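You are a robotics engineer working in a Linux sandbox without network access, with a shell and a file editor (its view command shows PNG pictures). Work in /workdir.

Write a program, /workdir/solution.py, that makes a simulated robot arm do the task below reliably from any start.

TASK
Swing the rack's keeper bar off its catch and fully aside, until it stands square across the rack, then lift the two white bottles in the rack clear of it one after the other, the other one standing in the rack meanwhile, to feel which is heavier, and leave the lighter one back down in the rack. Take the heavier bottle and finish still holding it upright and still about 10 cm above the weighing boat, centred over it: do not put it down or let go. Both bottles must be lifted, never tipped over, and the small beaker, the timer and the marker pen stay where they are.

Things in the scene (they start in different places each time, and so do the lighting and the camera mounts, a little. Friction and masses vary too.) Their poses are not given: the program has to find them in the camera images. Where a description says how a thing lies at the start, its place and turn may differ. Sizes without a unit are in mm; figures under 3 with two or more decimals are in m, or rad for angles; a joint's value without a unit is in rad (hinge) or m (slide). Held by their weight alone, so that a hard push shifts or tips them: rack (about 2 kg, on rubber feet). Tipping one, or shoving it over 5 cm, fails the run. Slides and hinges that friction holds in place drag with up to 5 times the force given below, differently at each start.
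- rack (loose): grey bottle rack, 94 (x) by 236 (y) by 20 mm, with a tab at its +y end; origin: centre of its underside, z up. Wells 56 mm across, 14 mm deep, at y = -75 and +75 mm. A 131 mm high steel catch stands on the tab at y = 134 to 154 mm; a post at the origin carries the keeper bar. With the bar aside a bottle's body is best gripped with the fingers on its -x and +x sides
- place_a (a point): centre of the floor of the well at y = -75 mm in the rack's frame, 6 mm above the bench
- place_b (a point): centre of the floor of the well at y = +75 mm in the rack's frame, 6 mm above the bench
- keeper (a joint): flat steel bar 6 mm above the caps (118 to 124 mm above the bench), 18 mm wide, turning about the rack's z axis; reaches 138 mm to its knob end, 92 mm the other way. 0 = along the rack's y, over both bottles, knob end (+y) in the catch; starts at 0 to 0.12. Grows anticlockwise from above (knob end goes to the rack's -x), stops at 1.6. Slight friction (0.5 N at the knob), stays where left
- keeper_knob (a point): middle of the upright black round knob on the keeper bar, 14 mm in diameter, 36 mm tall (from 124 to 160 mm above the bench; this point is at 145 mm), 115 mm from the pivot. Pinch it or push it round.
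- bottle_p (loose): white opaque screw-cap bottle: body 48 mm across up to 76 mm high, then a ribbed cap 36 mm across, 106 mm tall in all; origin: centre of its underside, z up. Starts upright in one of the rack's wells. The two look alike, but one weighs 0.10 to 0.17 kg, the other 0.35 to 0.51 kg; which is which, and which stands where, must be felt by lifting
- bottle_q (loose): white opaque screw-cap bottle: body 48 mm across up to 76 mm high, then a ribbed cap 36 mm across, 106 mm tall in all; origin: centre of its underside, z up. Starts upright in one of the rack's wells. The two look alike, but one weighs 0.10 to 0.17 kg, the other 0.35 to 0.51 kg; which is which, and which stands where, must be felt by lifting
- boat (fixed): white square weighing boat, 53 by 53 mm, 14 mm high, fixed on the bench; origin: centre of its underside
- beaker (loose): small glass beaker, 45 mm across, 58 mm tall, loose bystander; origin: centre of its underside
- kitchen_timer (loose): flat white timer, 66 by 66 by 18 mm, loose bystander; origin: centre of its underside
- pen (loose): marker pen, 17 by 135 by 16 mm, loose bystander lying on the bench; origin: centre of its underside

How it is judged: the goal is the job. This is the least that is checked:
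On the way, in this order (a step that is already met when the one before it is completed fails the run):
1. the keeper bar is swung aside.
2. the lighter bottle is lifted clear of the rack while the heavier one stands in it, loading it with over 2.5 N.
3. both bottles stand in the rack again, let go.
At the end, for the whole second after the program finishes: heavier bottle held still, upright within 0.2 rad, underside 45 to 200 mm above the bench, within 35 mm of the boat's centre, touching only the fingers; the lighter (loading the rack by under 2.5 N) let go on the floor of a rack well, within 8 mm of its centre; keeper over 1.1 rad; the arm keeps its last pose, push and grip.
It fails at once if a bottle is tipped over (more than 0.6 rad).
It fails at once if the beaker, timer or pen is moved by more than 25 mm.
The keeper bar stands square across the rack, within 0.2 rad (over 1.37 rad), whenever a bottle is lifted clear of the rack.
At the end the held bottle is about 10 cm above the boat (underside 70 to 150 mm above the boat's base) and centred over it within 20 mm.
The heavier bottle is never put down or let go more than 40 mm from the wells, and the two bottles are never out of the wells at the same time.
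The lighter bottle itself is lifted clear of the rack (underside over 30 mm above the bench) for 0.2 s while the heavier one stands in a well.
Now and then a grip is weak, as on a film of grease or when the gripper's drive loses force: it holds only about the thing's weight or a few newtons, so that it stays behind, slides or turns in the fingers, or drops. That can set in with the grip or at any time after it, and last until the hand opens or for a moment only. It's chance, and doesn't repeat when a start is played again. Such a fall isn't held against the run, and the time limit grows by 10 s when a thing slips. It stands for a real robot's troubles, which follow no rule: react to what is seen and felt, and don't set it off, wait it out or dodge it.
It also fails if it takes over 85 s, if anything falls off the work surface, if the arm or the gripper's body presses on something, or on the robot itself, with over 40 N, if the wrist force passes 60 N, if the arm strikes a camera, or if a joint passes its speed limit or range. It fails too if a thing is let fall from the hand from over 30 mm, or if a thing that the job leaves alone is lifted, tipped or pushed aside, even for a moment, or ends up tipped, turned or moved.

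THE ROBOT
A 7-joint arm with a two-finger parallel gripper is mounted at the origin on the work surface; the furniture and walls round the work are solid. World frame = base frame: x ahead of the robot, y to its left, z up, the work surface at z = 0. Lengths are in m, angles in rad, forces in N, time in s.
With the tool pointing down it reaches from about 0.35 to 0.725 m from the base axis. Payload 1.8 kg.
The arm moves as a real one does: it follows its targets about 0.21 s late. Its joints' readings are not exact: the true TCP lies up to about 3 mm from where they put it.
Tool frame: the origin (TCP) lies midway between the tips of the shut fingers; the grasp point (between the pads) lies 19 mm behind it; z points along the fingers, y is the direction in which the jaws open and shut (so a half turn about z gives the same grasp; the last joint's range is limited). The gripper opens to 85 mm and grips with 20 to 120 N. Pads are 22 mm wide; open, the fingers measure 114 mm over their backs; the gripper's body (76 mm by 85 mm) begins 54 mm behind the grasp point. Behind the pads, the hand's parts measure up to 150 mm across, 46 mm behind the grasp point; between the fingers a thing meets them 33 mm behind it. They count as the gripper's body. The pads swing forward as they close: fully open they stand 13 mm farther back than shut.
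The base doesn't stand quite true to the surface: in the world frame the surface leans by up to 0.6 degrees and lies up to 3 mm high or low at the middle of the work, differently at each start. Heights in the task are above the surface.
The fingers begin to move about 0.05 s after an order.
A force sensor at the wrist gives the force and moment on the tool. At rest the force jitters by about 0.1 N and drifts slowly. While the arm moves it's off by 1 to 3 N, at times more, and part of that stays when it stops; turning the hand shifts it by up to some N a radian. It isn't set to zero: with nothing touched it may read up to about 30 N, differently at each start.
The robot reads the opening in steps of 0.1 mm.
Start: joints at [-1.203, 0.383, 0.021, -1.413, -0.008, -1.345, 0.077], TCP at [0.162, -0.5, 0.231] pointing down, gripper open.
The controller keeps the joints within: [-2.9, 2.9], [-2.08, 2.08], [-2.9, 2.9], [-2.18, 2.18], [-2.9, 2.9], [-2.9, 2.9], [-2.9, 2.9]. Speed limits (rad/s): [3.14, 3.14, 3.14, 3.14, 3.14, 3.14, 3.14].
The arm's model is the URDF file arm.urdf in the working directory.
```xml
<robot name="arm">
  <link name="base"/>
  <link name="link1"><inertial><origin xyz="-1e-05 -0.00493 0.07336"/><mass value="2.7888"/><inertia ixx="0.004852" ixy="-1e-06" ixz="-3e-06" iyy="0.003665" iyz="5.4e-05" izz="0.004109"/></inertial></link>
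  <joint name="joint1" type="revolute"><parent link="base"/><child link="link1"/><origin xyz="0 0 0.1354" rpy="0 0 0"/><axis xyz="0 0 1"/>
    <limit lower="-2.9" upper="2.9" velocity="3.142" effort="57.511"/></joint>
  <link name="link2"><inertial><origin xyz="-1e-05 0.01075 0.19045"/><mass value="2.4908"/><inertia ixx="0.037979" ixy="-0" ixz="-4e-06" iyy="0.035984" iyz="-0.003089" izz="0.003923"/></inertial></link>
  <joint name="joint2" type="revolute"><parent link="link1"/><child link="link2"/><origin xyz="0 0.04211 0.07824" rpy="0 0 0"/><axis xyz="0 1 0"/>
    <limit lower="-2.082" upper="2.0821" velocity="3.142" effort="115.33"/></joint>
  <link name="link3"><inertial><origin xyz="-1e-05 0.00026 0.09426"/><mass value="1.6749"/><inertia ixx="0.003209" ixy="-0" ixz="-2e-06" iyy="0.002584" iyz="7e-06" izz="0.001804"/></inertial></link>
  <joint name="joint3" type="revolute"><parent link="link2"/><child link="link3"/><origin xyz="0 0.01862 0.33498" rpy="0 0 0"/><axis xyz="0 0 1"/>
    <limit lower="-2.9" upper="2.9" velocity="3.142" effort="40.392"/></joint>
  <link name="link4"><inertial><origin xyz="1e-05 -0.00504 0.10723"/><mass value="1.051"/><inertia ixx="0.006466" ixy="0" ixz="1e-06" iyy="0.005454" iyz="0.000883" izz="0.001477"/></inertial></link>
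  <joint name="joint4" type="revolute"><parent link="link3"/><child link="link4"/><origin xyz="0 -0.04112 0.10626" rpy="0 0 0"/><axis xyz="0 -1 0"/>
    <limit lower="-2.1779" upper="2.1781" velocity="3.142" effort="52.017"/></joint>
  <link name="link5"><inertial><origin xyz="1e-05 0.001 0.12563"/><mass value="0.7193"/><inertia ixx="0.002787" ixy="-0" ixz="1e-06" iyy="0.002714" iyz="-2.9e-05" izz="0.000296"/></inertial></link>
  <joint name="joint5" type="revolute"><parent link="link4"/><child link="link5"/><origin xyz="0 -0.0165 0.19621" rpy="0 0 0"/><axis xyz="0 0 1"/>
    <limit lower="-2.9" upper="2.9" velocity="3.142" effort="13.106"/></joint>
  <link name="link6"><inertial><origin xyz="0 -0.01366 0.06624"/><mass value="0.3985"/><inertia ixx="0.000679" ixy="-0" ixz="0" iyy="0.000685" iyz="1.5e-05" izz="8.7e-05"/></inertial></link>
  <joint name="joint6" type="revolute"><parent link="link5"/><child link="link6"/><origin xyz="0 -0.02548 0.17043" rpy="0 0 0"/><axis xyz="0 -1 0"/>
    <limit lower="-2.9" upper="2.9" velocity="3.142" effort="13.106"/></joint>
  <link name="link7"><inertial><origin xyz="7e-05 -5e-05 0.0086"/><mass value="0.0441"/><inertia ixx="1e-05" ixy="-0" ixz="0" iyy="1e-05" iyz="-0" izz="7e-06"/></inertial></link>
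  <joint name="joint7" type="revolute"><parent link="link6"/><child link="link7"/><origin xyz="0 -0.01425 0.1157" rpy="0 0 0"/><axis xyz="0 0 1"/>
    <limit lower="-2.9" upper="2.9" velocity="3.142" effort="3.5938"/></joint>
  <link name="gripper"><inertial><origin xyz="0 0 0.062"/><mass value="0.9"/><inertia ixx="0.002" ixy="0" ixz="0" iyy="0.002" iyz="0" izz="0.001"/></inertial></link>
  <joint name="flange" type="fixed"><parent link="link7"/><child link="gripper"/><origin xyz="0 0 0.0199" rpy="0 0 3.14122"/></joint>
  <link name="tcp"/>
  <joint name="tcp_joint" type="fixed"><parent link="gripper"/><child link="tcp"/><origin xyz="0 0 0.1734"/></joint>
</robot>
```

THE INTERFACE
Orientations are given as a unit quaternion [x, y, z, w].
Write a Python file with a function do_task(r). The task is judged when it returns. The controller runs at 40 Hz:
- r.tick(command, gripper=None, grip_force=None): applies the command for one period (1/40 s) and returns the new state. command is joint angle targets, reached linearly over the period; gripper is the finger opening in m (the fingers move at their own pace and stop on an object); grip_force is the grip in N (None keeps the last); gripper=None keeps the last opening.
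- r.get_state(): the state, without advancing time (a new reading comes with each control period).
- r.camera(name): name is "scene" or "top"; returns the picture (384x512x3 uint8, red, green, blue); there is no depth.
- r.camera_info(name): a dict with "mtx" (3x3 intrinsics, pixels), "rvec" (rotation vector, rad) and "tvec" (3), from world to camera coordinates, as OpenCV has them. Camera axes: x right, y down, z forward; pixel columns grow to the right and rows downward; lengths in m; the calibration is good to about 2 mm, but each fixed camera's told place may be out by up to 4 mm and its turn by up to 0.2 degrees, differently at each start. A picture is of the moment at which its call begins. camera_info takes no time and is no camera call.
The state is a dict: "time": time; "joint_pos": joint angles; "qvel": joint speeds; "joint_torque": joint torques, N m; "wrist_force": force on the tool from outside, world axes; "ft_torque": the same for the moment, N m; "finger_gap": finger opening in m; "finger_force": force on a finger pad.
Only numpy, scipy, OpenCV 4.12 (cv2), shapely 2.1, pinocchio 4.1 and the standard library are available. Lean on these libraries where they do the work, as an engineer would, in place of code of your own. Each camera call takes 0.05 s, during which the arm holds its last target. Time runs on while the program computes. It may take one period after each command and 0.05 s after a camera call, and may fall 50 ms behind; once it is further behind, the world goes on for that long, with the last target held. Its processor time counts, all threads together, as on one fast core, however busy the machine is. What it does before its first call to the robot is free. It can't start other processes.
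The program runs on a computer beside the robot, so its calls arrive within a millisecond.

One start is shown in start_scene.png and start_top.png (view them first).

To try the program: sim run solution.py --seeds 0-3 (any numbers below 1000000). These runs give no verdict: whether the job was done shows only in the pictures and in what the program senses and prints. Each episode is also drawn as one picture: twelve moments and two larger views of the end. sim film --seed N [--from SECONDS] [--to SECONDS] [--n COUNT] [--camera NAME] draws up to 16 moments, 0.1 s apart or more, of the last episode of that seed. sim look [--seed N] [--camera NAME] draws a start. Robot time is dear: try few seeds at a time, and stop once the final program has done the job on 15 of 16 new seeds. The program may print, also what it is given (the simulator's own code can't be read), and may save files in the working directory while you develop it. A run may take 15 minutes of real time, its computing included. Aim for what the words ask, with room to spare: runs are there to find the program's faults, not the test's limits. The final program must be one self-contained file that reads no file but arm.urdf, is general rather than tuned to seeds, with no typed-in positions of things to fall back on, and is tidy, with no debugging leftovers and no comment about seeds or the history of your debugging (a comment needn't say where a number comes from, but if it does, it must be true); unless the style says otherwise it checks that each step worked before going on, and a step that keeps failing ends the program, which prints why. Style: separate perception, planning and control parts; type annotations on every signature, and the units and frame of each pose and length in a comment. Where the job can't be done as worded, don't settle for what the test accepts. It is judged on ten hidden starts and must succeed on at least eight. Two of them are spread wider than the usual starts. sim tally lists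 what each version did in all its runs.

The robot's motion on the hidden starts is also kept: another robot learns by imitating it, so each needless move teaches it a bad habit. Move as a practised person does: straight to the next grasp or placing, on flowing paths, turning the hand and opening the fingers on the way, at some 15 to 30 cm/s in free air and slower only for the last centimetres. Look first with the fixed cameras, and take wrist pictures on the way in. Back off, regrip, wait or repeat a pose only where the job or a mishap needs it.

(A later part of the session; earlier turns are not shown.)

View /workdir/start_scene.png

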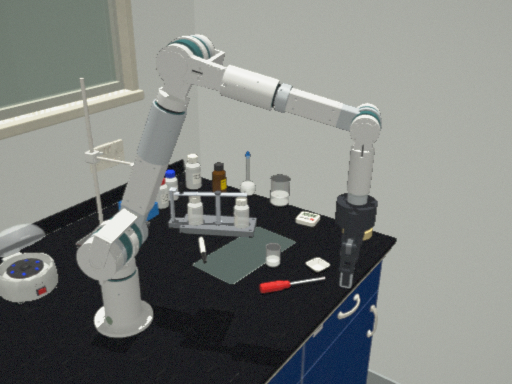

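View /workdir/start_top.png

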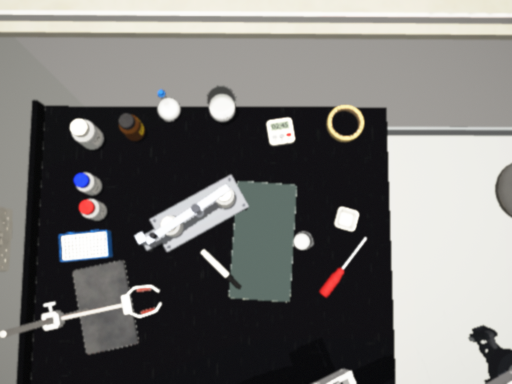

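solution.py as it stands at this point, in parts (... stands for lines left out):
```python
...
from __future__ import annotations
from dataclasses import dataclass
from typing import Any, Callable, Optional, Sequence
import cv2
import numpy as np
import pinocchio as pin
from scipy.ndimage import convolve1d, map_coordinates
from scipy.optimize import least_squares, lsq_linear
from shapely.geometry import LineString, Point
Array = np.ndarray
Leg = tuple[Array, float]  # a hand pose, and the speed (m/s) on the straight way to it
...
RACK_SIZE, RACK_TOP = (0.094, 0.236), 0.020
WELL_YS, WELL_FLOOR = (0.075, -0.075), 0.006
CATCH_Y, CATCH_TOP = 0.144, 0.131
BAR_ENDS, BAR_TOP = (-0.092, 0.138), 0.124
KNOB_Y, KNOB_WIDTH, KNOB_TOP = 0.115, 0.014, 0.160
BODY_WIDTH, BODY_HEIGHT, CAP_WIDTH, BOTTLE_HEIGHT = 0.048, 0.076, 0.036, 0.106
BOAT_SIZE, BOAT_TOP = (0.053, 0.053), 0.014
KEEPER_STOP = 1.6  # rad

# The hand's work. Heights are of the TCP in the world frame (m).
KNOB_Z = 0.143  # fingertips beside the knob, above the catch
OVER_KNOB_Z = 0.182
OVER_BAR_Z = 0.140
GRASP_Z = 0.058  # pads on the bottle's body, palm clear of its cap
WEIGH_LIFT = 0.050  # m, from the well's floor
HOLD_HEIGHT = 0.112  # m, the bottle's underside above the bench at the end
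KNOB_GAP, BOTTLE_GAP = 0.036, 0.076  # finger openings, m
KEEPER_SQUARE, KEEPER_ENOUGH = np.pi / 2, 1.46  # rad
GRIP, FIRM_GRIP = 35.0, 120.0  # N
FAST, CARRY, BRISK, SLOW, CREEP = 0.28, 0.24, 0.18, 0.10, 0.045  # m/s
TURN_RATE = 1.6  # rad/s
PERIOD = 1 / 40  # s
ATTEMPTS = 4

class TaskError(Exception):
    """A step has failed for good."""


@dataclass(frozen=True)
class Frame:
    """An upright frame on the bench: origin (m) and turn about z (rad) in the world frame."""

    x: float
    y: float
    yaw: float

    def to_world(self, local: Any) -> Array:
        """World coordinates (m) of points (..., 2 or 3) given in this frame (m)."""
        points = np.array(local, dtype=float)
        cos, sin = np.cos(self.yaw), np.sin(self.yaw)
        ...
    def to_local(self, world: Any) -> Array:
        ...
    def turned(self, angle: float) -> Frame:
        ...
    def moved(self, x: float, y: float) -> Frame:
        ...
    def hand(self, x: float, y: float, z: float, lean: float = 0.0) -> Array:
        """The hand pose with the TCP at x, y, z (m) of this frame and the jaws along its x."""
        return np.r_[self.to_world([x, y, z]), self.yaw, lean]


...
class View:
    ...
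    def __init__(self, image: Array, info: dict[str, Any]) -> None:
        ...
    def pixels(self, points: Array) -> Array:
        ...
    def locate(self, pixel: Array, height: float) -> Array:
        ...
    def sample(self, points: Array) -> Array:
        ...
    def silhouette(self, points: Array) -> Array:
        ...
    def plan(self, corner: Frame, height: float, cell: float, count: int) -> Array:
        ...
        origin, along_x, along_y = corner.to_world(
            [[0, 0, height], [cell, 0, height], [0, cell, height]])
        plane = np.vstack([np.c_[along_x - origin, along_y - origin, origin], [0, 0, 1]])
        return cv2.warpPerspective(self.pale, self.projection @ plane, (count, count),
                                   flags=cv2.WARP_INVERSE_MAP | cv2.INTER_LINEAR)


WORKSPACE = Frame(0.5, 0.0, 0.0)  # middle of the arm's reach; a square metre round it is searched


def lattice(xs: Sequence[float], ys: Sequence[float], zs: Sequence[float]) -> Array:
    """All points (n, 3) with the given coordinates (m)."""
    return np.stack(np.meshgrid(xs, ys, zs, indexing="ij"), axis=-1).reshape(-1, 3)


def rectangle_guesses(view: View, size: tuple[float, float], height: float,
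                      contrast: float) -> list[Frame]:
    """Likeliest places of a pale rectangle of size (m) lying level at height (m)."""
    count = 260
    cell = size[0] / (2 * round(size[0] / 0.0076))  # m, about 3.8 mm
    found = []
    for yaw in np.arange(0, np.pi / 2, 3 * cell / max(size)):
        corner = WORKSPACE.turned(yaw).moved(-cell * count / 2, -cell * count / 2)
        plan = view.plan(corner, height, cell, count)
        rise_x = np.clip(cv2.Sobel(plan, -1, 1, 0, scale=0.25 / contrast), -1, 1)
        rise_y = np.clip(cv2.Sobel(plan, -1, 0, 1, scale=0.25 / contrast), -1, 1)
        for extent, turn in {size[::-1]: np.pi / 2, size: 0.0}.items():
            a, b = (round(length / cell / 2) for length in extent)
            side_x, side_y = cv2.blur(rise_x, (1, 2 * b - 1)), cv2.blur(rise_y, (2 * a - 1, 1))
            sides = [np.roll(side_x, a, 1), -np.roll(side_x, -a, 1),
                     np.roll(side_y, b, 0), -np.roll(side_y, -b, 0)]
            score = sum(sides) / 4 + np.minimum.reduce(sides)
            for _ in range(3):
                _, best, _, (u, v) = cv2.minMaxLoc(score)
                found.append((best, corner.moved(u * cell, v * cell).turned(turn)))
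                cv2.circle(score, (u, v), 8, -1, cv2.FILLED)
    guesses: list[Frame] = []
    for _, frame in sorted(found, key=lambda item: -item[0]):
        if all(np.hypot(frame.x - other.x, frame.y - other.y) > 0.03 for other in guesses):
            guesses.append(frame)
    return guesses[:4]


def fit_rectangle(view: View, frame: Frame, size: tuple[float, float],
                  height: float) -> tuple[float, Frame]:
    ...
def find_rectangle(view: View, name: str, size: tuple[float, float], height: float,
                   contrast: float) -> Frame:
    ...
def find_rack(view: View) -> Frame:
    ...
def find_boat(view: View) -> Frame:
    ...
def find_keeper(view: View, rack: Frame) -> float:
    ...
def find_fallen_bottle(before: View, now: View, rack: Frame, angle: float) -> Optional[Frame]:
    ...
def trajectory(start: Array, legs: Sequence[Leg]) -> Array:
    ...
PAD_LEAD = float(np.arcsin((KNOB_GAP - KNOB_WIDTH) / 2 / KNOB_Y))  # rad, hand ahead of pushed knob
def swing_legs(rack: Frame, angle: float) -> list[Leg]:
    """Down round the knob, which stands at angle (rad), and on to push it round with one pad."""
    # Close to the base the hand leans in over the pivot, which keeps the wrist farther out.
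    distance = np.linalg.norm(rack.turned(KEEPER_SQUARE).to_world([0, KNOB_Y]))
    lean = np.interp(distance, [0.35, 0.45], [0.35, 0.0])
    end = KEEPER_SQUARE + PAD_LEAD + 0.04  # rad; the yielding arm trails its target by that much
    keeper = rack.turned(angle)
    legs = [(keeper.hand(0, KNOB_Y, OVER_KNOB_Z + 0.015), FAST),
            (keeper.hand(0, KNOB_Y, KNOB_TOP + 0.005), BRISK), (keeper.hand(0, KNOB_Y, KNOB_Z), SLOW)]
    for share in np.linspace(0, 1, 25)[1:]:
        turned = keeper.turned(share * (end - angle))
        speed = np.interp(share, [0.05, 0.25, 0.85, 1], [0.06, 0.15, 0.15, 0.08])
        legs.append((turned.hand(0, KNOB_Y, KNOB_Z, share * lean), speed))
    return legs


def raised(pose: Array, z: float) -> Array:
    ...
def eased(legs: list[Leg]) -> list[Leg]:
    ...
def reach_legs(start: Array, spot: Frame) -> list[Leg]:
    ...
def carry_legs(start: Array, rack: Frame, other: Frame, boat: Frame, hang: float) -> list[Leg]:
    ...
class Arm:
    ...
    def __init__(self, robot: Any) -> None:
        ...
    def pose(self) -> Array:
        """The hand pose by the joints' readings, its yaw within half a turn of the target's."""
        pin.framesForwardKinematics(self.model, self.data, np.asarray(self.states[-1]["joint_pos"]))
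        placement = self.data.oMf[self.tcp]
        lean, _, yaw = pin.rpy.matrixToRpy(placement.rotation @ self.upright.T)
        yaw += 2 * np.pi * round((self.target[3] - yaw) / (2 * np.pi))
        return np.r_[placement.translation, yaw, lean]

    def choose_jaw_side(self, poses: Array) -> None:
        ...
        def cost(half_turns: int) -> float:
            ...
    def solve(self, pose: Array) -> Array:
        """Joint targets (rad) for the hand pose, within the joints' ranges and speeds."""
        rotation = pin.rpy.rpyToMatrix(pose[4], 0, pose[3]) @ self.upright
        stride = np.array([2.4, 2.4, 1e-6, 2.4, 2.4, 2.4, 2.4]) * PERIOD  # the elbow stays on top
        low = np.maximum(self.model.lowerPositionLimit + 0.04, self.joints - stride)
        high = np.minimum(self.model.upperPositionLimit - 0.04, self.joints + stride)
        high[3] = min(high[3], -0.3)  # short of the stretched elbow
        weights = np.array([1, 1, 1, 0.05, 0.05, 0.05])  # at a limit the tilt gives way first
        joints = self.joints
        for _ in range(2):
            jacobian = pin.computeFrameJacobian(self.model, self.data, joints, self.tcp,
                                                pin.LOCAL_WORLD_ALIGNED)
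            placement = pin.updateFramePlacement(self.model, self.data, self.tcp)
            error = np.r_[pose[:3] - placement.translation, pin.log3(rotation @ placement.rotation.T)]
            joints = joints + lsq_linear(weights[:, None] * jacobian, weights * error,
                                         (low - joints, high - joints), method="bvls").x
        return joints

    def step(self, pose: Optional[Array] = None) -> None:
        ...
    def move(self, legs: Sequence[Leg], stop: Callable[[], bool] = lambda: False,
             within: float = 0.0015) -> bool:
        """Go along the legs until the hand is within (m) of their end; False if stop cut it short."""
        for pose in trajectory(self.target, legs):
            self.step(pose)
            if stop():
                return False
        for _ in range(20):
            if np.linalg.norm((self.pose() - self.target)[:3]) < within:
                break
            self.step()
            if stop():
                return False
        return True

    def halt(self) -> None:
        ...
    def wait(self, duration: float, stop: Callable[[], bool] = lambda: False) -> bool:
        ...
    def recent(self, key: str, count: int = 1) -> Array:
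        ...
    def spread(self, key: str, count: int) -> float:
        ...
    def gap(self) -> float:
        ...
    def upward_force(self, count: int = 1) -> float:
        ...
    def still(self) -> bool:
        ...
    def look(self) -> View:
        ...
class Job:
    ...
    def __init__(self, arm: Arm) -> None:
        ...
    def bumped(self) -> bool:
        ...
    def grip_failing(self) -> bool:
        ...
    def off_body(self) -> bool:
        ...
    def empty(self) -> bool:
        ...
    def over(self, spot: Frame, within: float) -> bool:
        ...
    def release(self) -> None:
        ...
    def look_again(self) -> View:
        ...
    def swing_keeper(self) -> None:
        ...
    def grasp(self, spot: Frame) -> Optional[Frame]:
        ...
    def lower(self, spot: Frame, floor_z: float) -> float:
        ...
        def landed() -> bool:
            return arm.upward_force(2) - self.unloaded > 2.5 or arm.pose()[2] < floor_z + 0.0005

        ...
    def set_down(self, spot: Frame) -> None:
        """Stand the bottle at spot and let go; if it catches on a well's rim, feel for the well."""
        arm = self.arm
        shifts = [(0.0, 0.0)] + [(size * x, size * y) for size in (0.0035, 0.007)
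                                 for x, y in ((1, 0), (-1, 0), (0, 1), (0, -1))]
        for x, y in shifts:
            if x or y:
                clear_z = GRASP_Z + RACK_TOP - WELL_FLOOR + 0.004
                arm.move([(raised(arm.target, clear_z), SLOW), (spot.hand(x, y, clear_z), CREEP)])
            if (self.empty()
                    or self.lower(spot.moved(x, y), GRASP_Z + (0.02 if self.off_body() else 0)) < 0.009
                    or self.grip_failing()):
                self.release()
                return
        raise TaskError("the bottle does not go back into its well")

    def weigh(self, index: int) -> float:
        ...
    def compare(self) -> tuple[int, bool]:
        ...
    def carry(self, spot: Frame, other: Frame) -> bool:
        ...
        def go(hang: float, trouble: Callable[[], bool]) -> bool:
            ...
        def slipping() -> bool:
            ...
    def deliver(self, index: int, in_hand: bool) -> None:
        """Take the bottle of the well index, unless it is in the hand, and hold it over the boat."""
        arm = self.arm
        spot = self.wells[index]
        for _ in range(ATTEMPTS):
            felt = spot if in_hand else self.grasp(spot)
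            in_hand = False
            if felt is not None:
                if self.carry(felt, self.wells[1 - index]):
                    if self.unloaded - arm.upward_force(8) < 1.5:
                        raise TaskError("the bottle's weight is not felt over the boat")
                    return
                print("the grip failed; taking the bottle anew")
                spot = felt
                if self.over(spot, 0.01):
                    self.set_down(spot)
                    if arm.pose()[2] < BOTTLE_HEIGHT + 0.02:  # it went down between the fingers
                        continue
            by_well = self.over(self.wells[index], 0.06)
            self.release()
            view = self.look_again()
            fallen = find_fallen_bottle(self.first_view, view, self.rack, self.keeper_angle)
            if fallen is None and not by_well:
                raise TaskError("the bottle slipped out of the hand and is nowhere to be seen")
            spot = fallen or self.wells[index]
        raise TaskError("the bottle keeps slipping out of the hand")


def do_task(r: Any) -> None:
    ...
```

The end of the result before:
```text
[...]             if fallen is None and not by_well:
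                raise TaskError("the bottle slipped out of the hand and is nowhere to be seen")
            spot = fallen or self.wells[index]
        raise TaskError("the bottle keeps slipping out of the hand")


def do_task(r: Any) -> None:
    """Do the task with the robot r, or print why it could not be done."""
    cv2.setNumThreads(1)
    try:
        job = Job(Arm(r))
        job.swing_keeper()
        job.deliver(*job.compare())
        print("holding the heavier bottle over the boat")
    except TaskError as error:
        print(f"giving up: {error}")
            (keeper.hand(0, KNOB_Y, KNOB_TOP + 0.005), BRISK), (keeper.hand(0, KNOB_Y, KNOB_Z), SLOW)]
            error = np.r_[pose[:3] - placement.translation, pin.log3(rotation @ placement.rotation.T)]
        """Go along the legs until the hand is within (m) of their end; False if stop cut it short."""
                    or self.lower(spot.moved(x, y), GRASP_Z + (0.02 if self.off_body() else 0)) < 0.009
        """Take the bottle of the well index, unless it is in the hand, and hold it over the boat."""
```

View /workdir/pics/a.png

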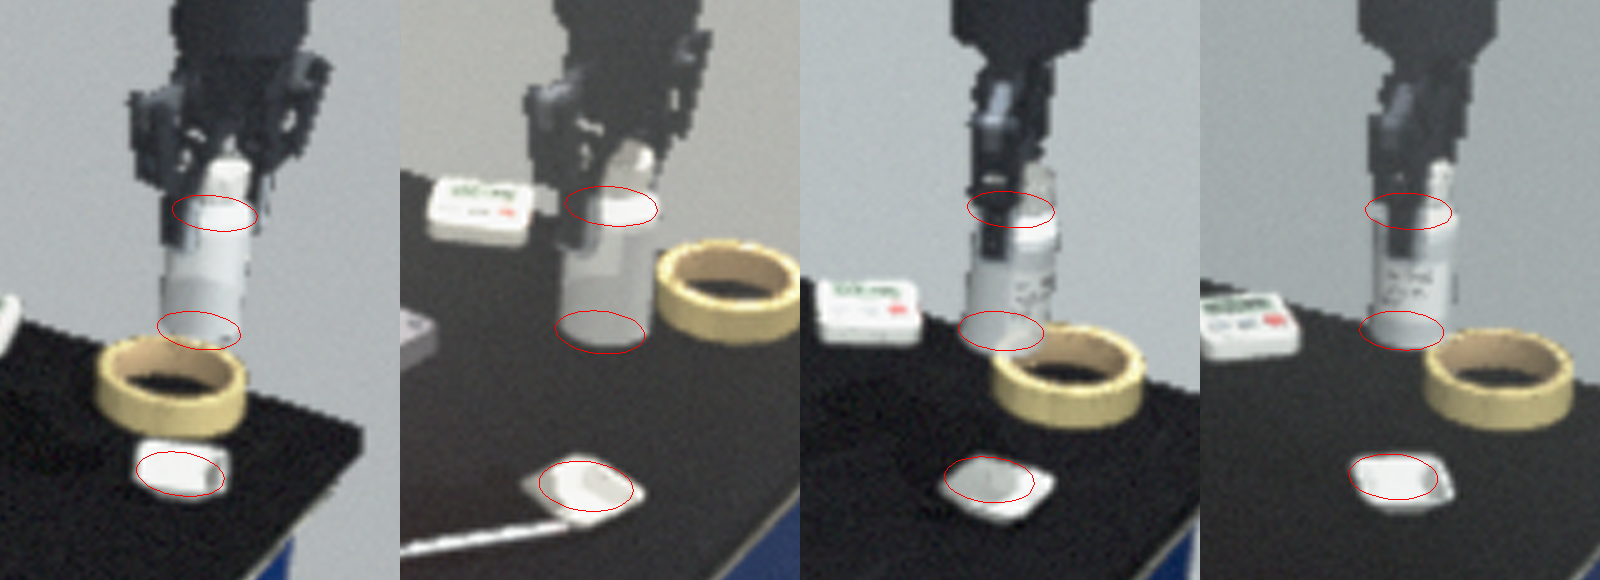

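```bash
cd /workdir; python - <<'E'
s=open('solution.py').read()
def rep(a,b):
    global s
    assert s.count(a)==1,a
    s=s.replace(a,b)
rep("BRISK), (keeper.hand(0, KNOB_Y, KNOB_Z), SLOW)]","BRISK),\n            (keeper.hand(0, KNOB_Y, KNOB_Z), SLOW)]")
rep("placement.translation, pin.log3(","placement.translation,\n                          pin.log3(")
rep("Go along the legs until the hand is within (m) of their end; False if stop cut it short.","Follow the legs until the hand is within (m) of their end; False if stop cut it short.")
rep("Take the bottle of the well index, unless it is in the hand, and hold it over the boat.","Take the bottle of the well index, unless already in hand, and hold it over the boat.")
rep('''        for x, y in shifts:
            if x or y:
                clear_z = GRASP_Z + RACK_TOP - WELL_FLOOR + 0.004
                arm.move([(raised(arm.target, clear_z), SLOW), (spot.hand(x, y, clear_z), CREEP)])
            if (self.empty()
                    or self.lower(spot.moved(x, y), GRASP_Z + (0.02 if self.off_body() else 0)) < 0.009
                    or self.grip_failing()):
''','''        clear_z = GRASP_Z + RACK_TOP - WELL_FLOOR + 0.004  # m, TCP with the bottle just off the rim
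        floor_z = GRASP_Z + (0.02 if self.off_body() else 0)  # held by the cap, it hangs lower
        for x, y in shifts:
            if x or y:
                arm.move([(raised(arm.target, clear_z), SLOW), (spot.hand(x, y, clear_z), CREEP)])
            if self.empty() or self.lower(spot.moved(x, y), floor_z) < 0.009 or self.grip_failing():
''')
rep("self.unloaded > 2.5 or","self.unloaded > 3.5 or")
rep("# rad; the yielding arm trails its target by that much","# rad; a little more, as the arm trails its target")
rep('''OVER_KNOB_Z = 0.182
OVER_BAR_Z = 0.140
''','''OVER_KNOB_Z = 0.182  # fingertips clear of the knob
OVER_BAR_Z = 0.140  # open fingertips clear of the bar
''')
rep('''    """An upright frame on the bench: origin (m) and turn about z (rad) in the world frame."""''','''    """An upright frame on the bench: origin (m) and turn about z (rad) in the world frame.

    Rack, wells, boat and the spots where bottles stand are all given as such frames.
    """''')
rep("The hand pose with the TCP at x, y, z (m) of this frame and the jaws along its x.","The hand pose with the TCP at x, y, z (m) here, jaws along x, tilted by lean (rad).")
rep('''WORKSPACE = Frame(0.5, 0.0, 0.0)  # middle of the arm's reach; a square metre round it is searched
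''','''WORKSPACE = Frame(0.5, 0.0, 0.0)  # middle of the arm's reach; the square metre round it is searched
''')
rep('''"""Likeliest places of a pale rectangle of size (m) lying level at height (m)."""''','''"""Likeliest places of a pale rectangle of size (m) lying level at height (m).

    contrast is the step in paleness that counts as a full edge.
    """''')
open('solution.py','w').write(s)
E
awk 'length>100' solution.py; sim run solution.py --seeds 100-107 | sed 's/peaks (.*limit)//'
```

```text
seed 100: ran (19.61 s, 0.18 s of it while the program computed)
  : {'wrist_N': 8.28, 'joint_speed': 0.53}
  printed:
    the bottles weigh 1.1 N and 4.9 N
    holding the heavier bottle over the boat
seed 101: ran (22.94 s, 0.17 s of it while the program computed)
  : {'wrist_N': 6.6, 'joint_speed': 0.59}
  printed:
    the bottles weigh 4.0 N and 1.1 N
    holding the heavier bottle over the boat
seed 102: ran (24.97 s, 0.15 s of it while the program computed)
  : {'wrist_N': 9.3, 'joint_speed': 0.55}
  printed:
    the grip is failing; taking the bottle anew
    the bottles weigh 4.1 N and 1.4 N
    holding the heavier bottle over the boat
seed 103: ran (17.38 s, 0.18 s of it while the program computed)
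  : {'wrist_N': 8.2, 'joint_speed': 0.61}
  printed:
    the bottles weigh 0.8 N and 4.3 N
    holding the heavier bottle over the boat
seed 104: ran (18.16 s, 0.16 s of it while the program computed)
  : {'wrist_N': 7.02, 'joint_speed': 0.59}
  printed:
    the bottles weigh 0.9 N and 4.5 N
    holding the heavier bottle over the boat
seed 105: ran (24.1 s, 0.25 s of it while the program computed)
  : {'wrist_N': 6.26, 'joint_speed': 0.56}
  printed:
    the bottles weigh 3.9 N and 1.7 N
    holding the heavier bottle over the boat
seed 106: ran (18.25 s, 0.15 s of it while the program computed)
  : {'wrist_N': 6.71, 'joint_speed': 0.55}
  printed:
    the bottles weigh 1.4 N and 4.0 N
    holding the heavier bottle over the boat
seed 107: ran (24.01 s, 0.18 s of it while the program computed)
  : {'wrist_N': 6.09, 'joint_speed': 0.6}
  printed:
    the bottles weigh 4.1 N and 1.7 N
    holding the heavier bottle over the boat
seed 100 drawn, picture: /workdir/pics/film_56_100.png
seed 101 drawn, picture: /workdir/pics/film_56_101.png
seed 102 drawn, picture: /workdir/pics/film_56_102.png
seed 103 drawn, picture: /workdir/pics/film_56_103.png
seed 104 drawn, picture: /workdir/pics/film_56_104.png
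seed 105 drawn, picture: /workdir/pics/film_56_105.png
seed 106 drawn, picture: /workdir/pics/film_56_106.png
seed 107 drawn, picture: /workdir/pics/film_56_107.png
8 run
```

```bash
cd /workdir; sim run solution.py --seeds 108-115 | sed 's/peaks (.*limit)//' | grep -v drawn; python - <<'E'
import cv2,glob,numpy as np
for n,R in (('a',range(100,108)),('b',range(108,116))):
    ims=[]
    for s in R:
        im=cv2.imread(sorted(glob.glob('pics/film_*_%d.png'%s))[-1]); 
        t=np.hstack([cv2.resize(im[0:225,0:300][70:190,70:250],None,fx=2.4,fy=2.4)[:280,:330],im[760:1040,130:480],im[780:1060,780:1080]]); t=np.uint8(255*(t/255.)**.7); cv2.putText(t,str(s),(5,20),0,.7,(0,255,255),2); ims.append(t)
    cv2.imwrite('pics/%s.png'%n,np.vstack([np.hstack(ims[i:i+2]) for i in range(0,8,2)]))
E
```

View /workdir/pics/a.png

View /workdir/pics/b.png

```text
seed 108: ran (27.95 s, 0.2 s of it while the program computed)
  : {'wrist_N': 11.24, 'joint_speed': 0.53}
  printed:
    the grip is failing; taking the bottle anew
    the bottles weigh 4.7 N and 1.1 N
    the grip failed; taking the bottle anew
    holding the heavier bottle over the boat
seed 109: ran (18.4 s, 0.15 s of it while the program computed)
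  : {'wrist_N': 7.71, 'joint_speed': 0.56}
  printed:
    the bottles weigh 0.8 N and 4.2 N
    holding the heavier bottle over the boat
seed 110: ran (17.81 s, 0.18 s of it while the program computed)
  : {'wrist_N': 7.77, 'joint_speed': 0.55}
  printed:
    the bottles weigh 1.2 N and 3.9 N
    holding the heavier bottle over the boat
seed 111: ran (19.78 s, 0.18 s of it while the program computed)
  : {'wrist_N': 10.01, 'joint_speed': 0.64}
  printed:
    the grip is failing; taking the bottle anew
    the bottles weigh 1.3 N and 5.2 N
    holding the heavier bottle over the boat
seed 112: ran (18.99 s, 0.32 s of it while the program computed)
  : {'wrist_N': 13.63, 'joint_speed': 0.6}
  printed:
    the grip is failing; taking the bottle anew
    the bottles weigh 1.3 N and 4.7 N
    holding the heavier bottle over the boat
seed 113: ran (24.52 s, 0.17 s of it while the program computed)
  : {'wrist_N': 7.05, 'joint_speed': 0.64}
  printed:
    the grip is failing; taking the bottle anew
    the bottles weigh 4.4 N and 1.3 N
    holding the heavier bottle over the boat
seed 114: ran (18.37 s, 0.14 s of it while the program computed)
  : {'wrist_N': 8.74, 'joint_speed': 0.61}
  printed:
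    the bottles weigh 1.0 N and 5.2 N
    holding the heavier bottle over the boat
seed 115: ran (22.53 s, 0.11 s of it while the program computed)
  : {'wrist_N': 7.21, 'joint_speed': 0.64}
  printed:
    the bottles weigh 3.9 N and 1.0 N
    holding the heavier bottle over the boat
8 run
```

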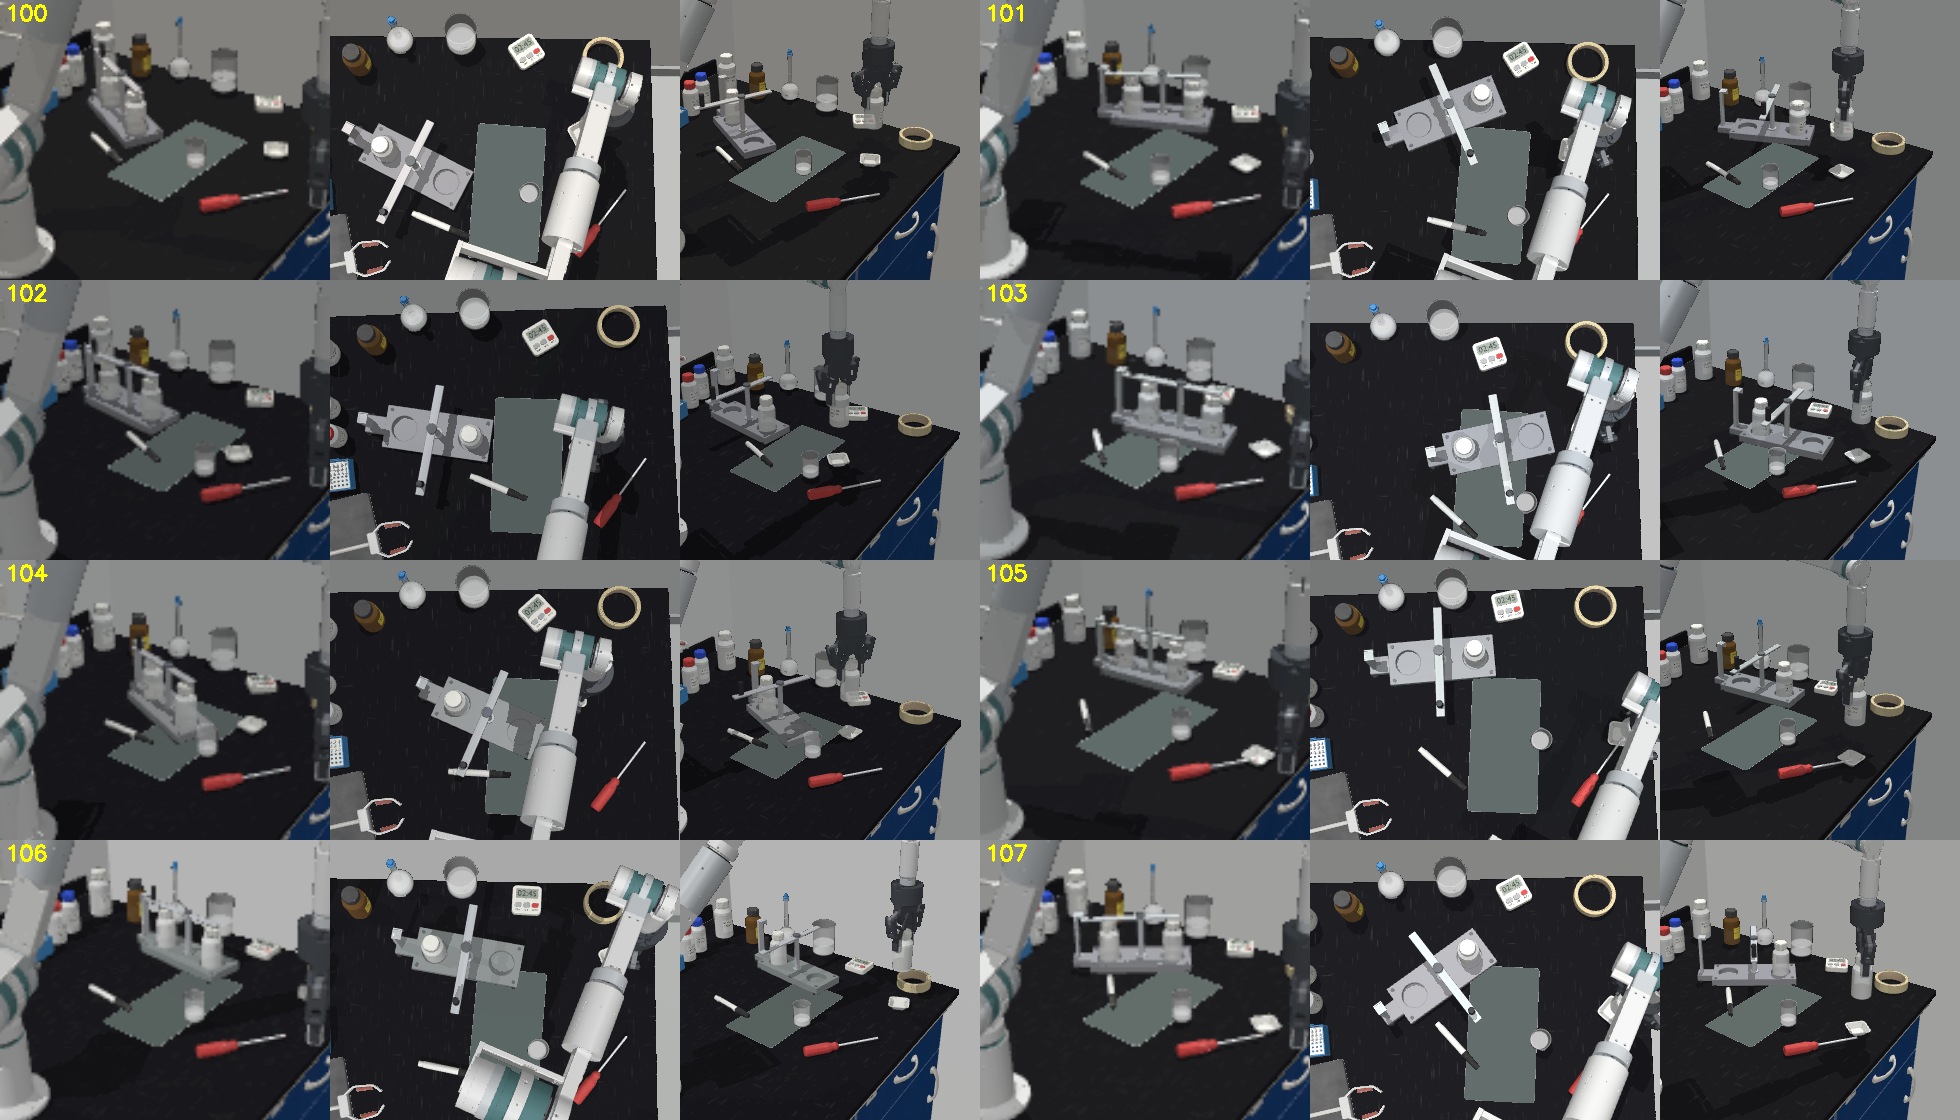

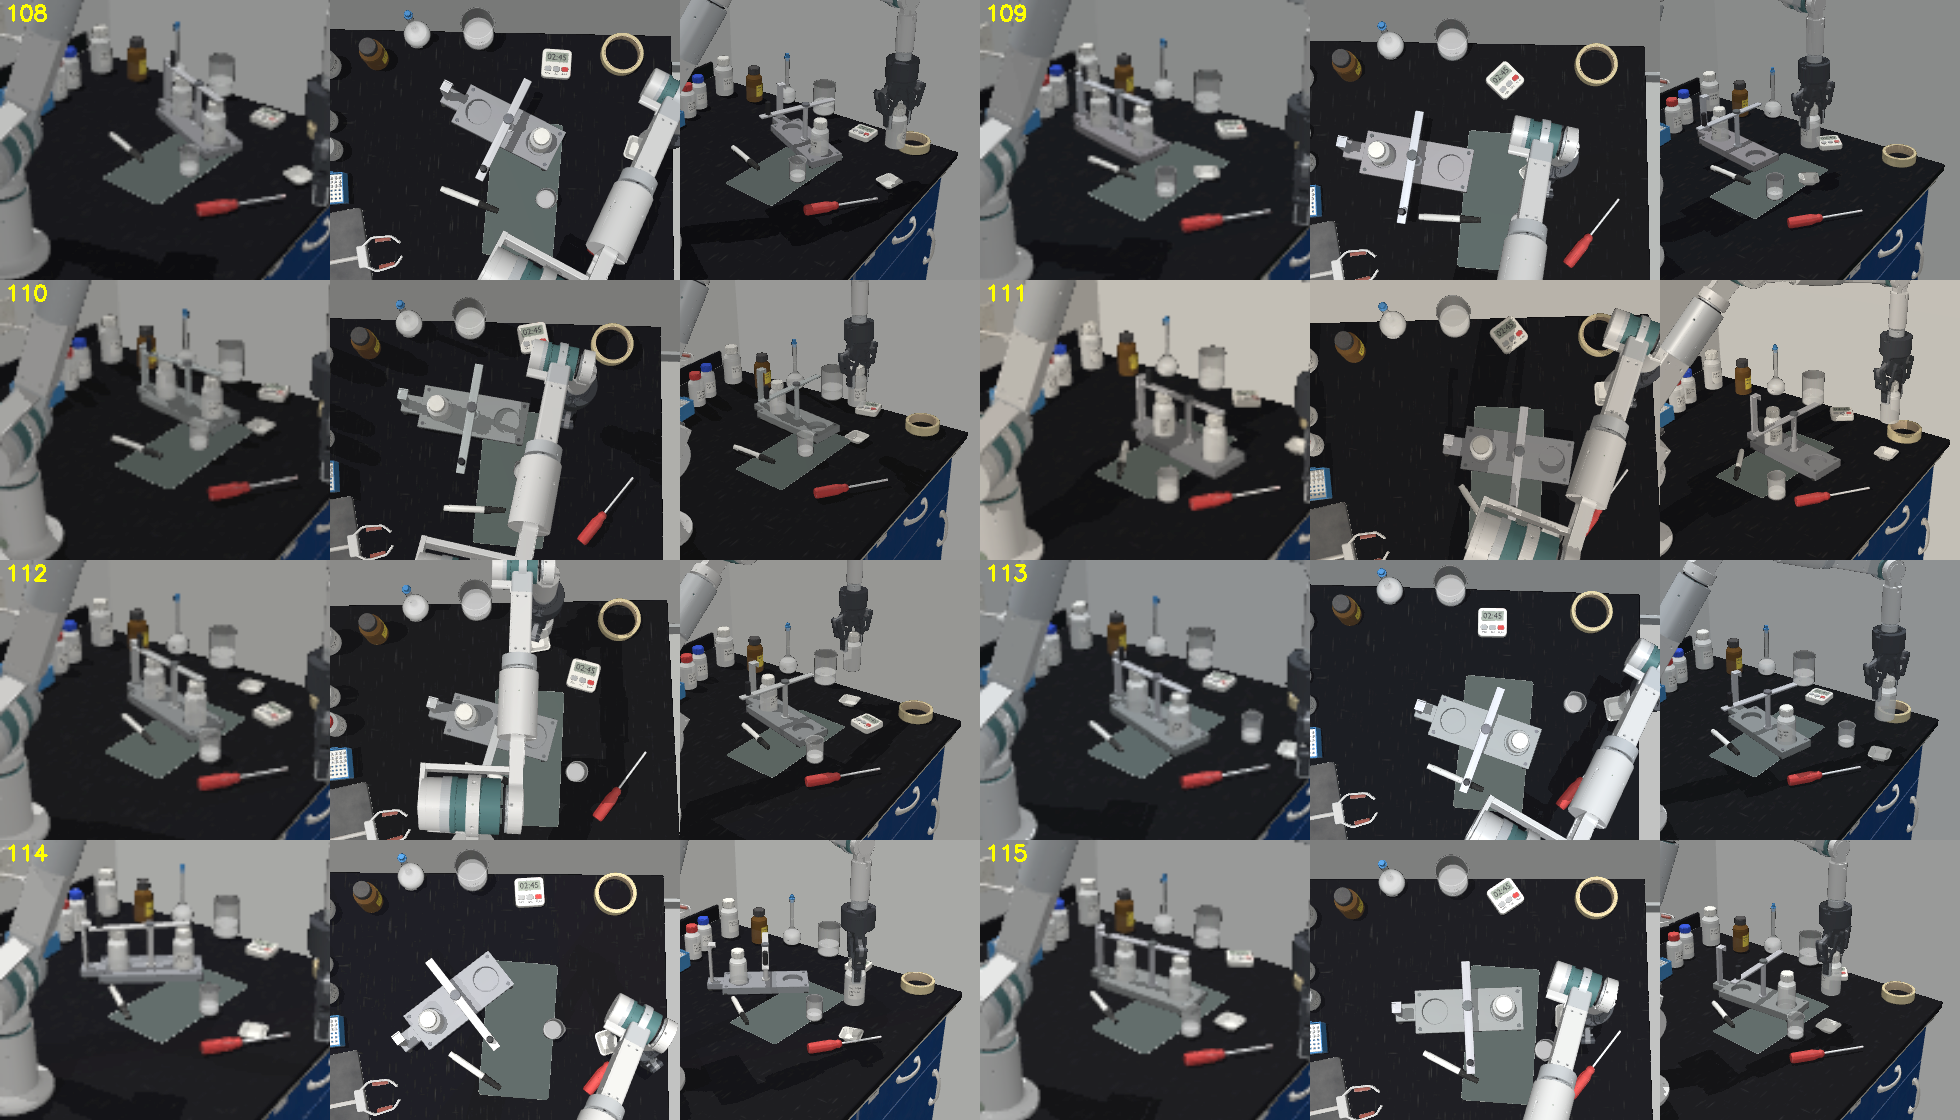

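```bash
cd /workdir; sim film --seed 108 --from 19 --to 26.5 --n 12 --camera scene; sim tally solution.py; rm -rf __pycache__; grep -n -i "seed\|debug\|pickle" solution.py; ls pics/part*
```

```text
picture: /workdir/pics/part_1_108.png
versions 1-2: 21 runs
version 3, dev/x.py: 1 runs, on seeds 0; peak wrist force 15 N, highest fall 0 mm, largest shift of a thing to be left alone 0 mm
version 4, dev/x.py: 2 runs, on seeds 0-1; peak wrist force 7 N, highest fall 0 mm, largest shift of a thing to be left alone 0 mm
version 5, dev/x.py: 8 runs, on seeds 6-13; peak wrist force 8 N, highest fall 0 mm, largest shift of a thing to be left alone 0 mm
version 6, dev/x.py: 6 runs, on seeds 14-19; peak wrist force 10 N, highest fall 672 mm, largest shift of a thing to be left alone 1 mm
version 7, dev/x.py: 1 runs, on seeds 17; peak wrist force 6 N, highest fall 64 mm, largest shift of a thing to be left alone 0 mm
version 8, dev/x.py: 1 runs, on seeds 20; peak wrist force 7 N, highest fall 0 mm, largest shift of a thing to be left alone 0 mm
version 9, dev/x.py: 1 runs, on seeds 21; peak wrist force 14 N, highest fall 0 mm, largest shift of a thing to be left alone 0 mm
version 10, dev/x.py: 1 runs, on seeds 22; peak wrist force 20 N, highest fall 0 mm, largest shift of a thing to be left alone 0 mm
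version 11, dev/x.py: 1 runs, on seeds 23; peak wrist force 7 N, highest fall 34 mm, largest shift of a thing to be left alone 0 mm
version 12, dev/x.py: 1 runs, on seeds 16; peak wrist force 7 N, highest fall 100 mm, largest shift of a thing to be left alone 0 mm
version 13, dev/x.py: 4 runs, on seeds 30-33; peak wrist force 8 N, highest fall 0 mm, largest shift of a thing to be left alone 0 mm
version 14, solution.py as it stands: 16 runs, on seeds 100-115; peak wrist force 14 N, highest fall 3 mm, largest shift of a thing to be left alone 0 mm
pics/part_0_0.png
pics/part_1_108.png
```

View /workdir/pics/part_1_108.png

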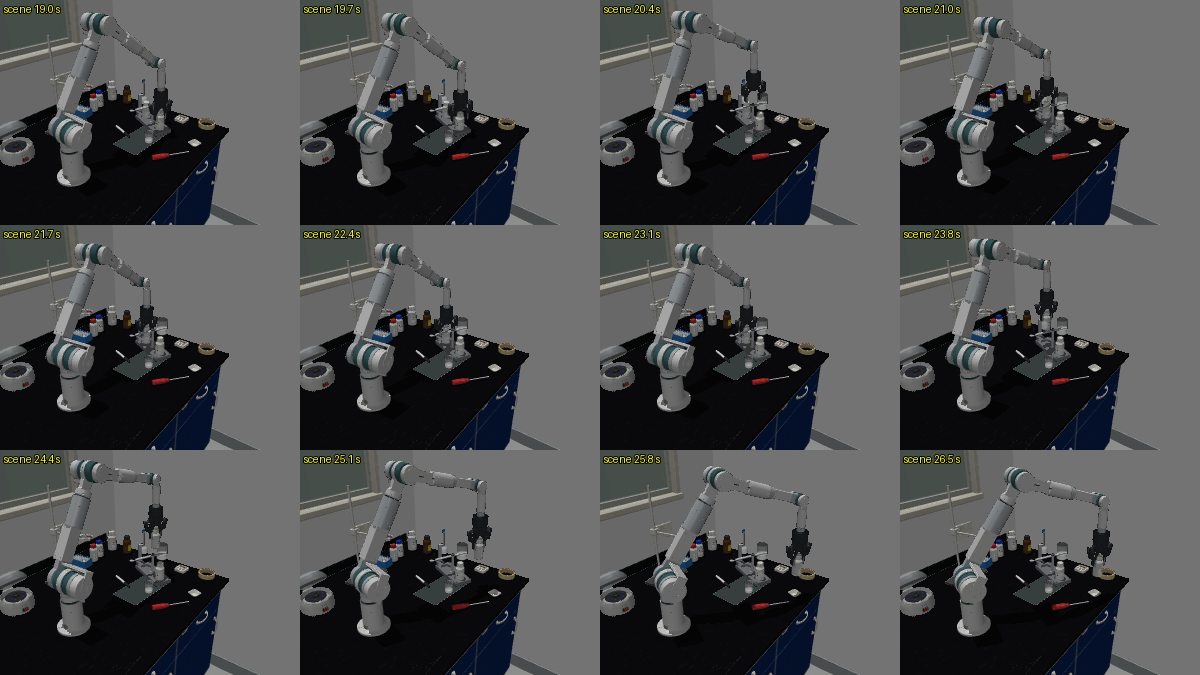

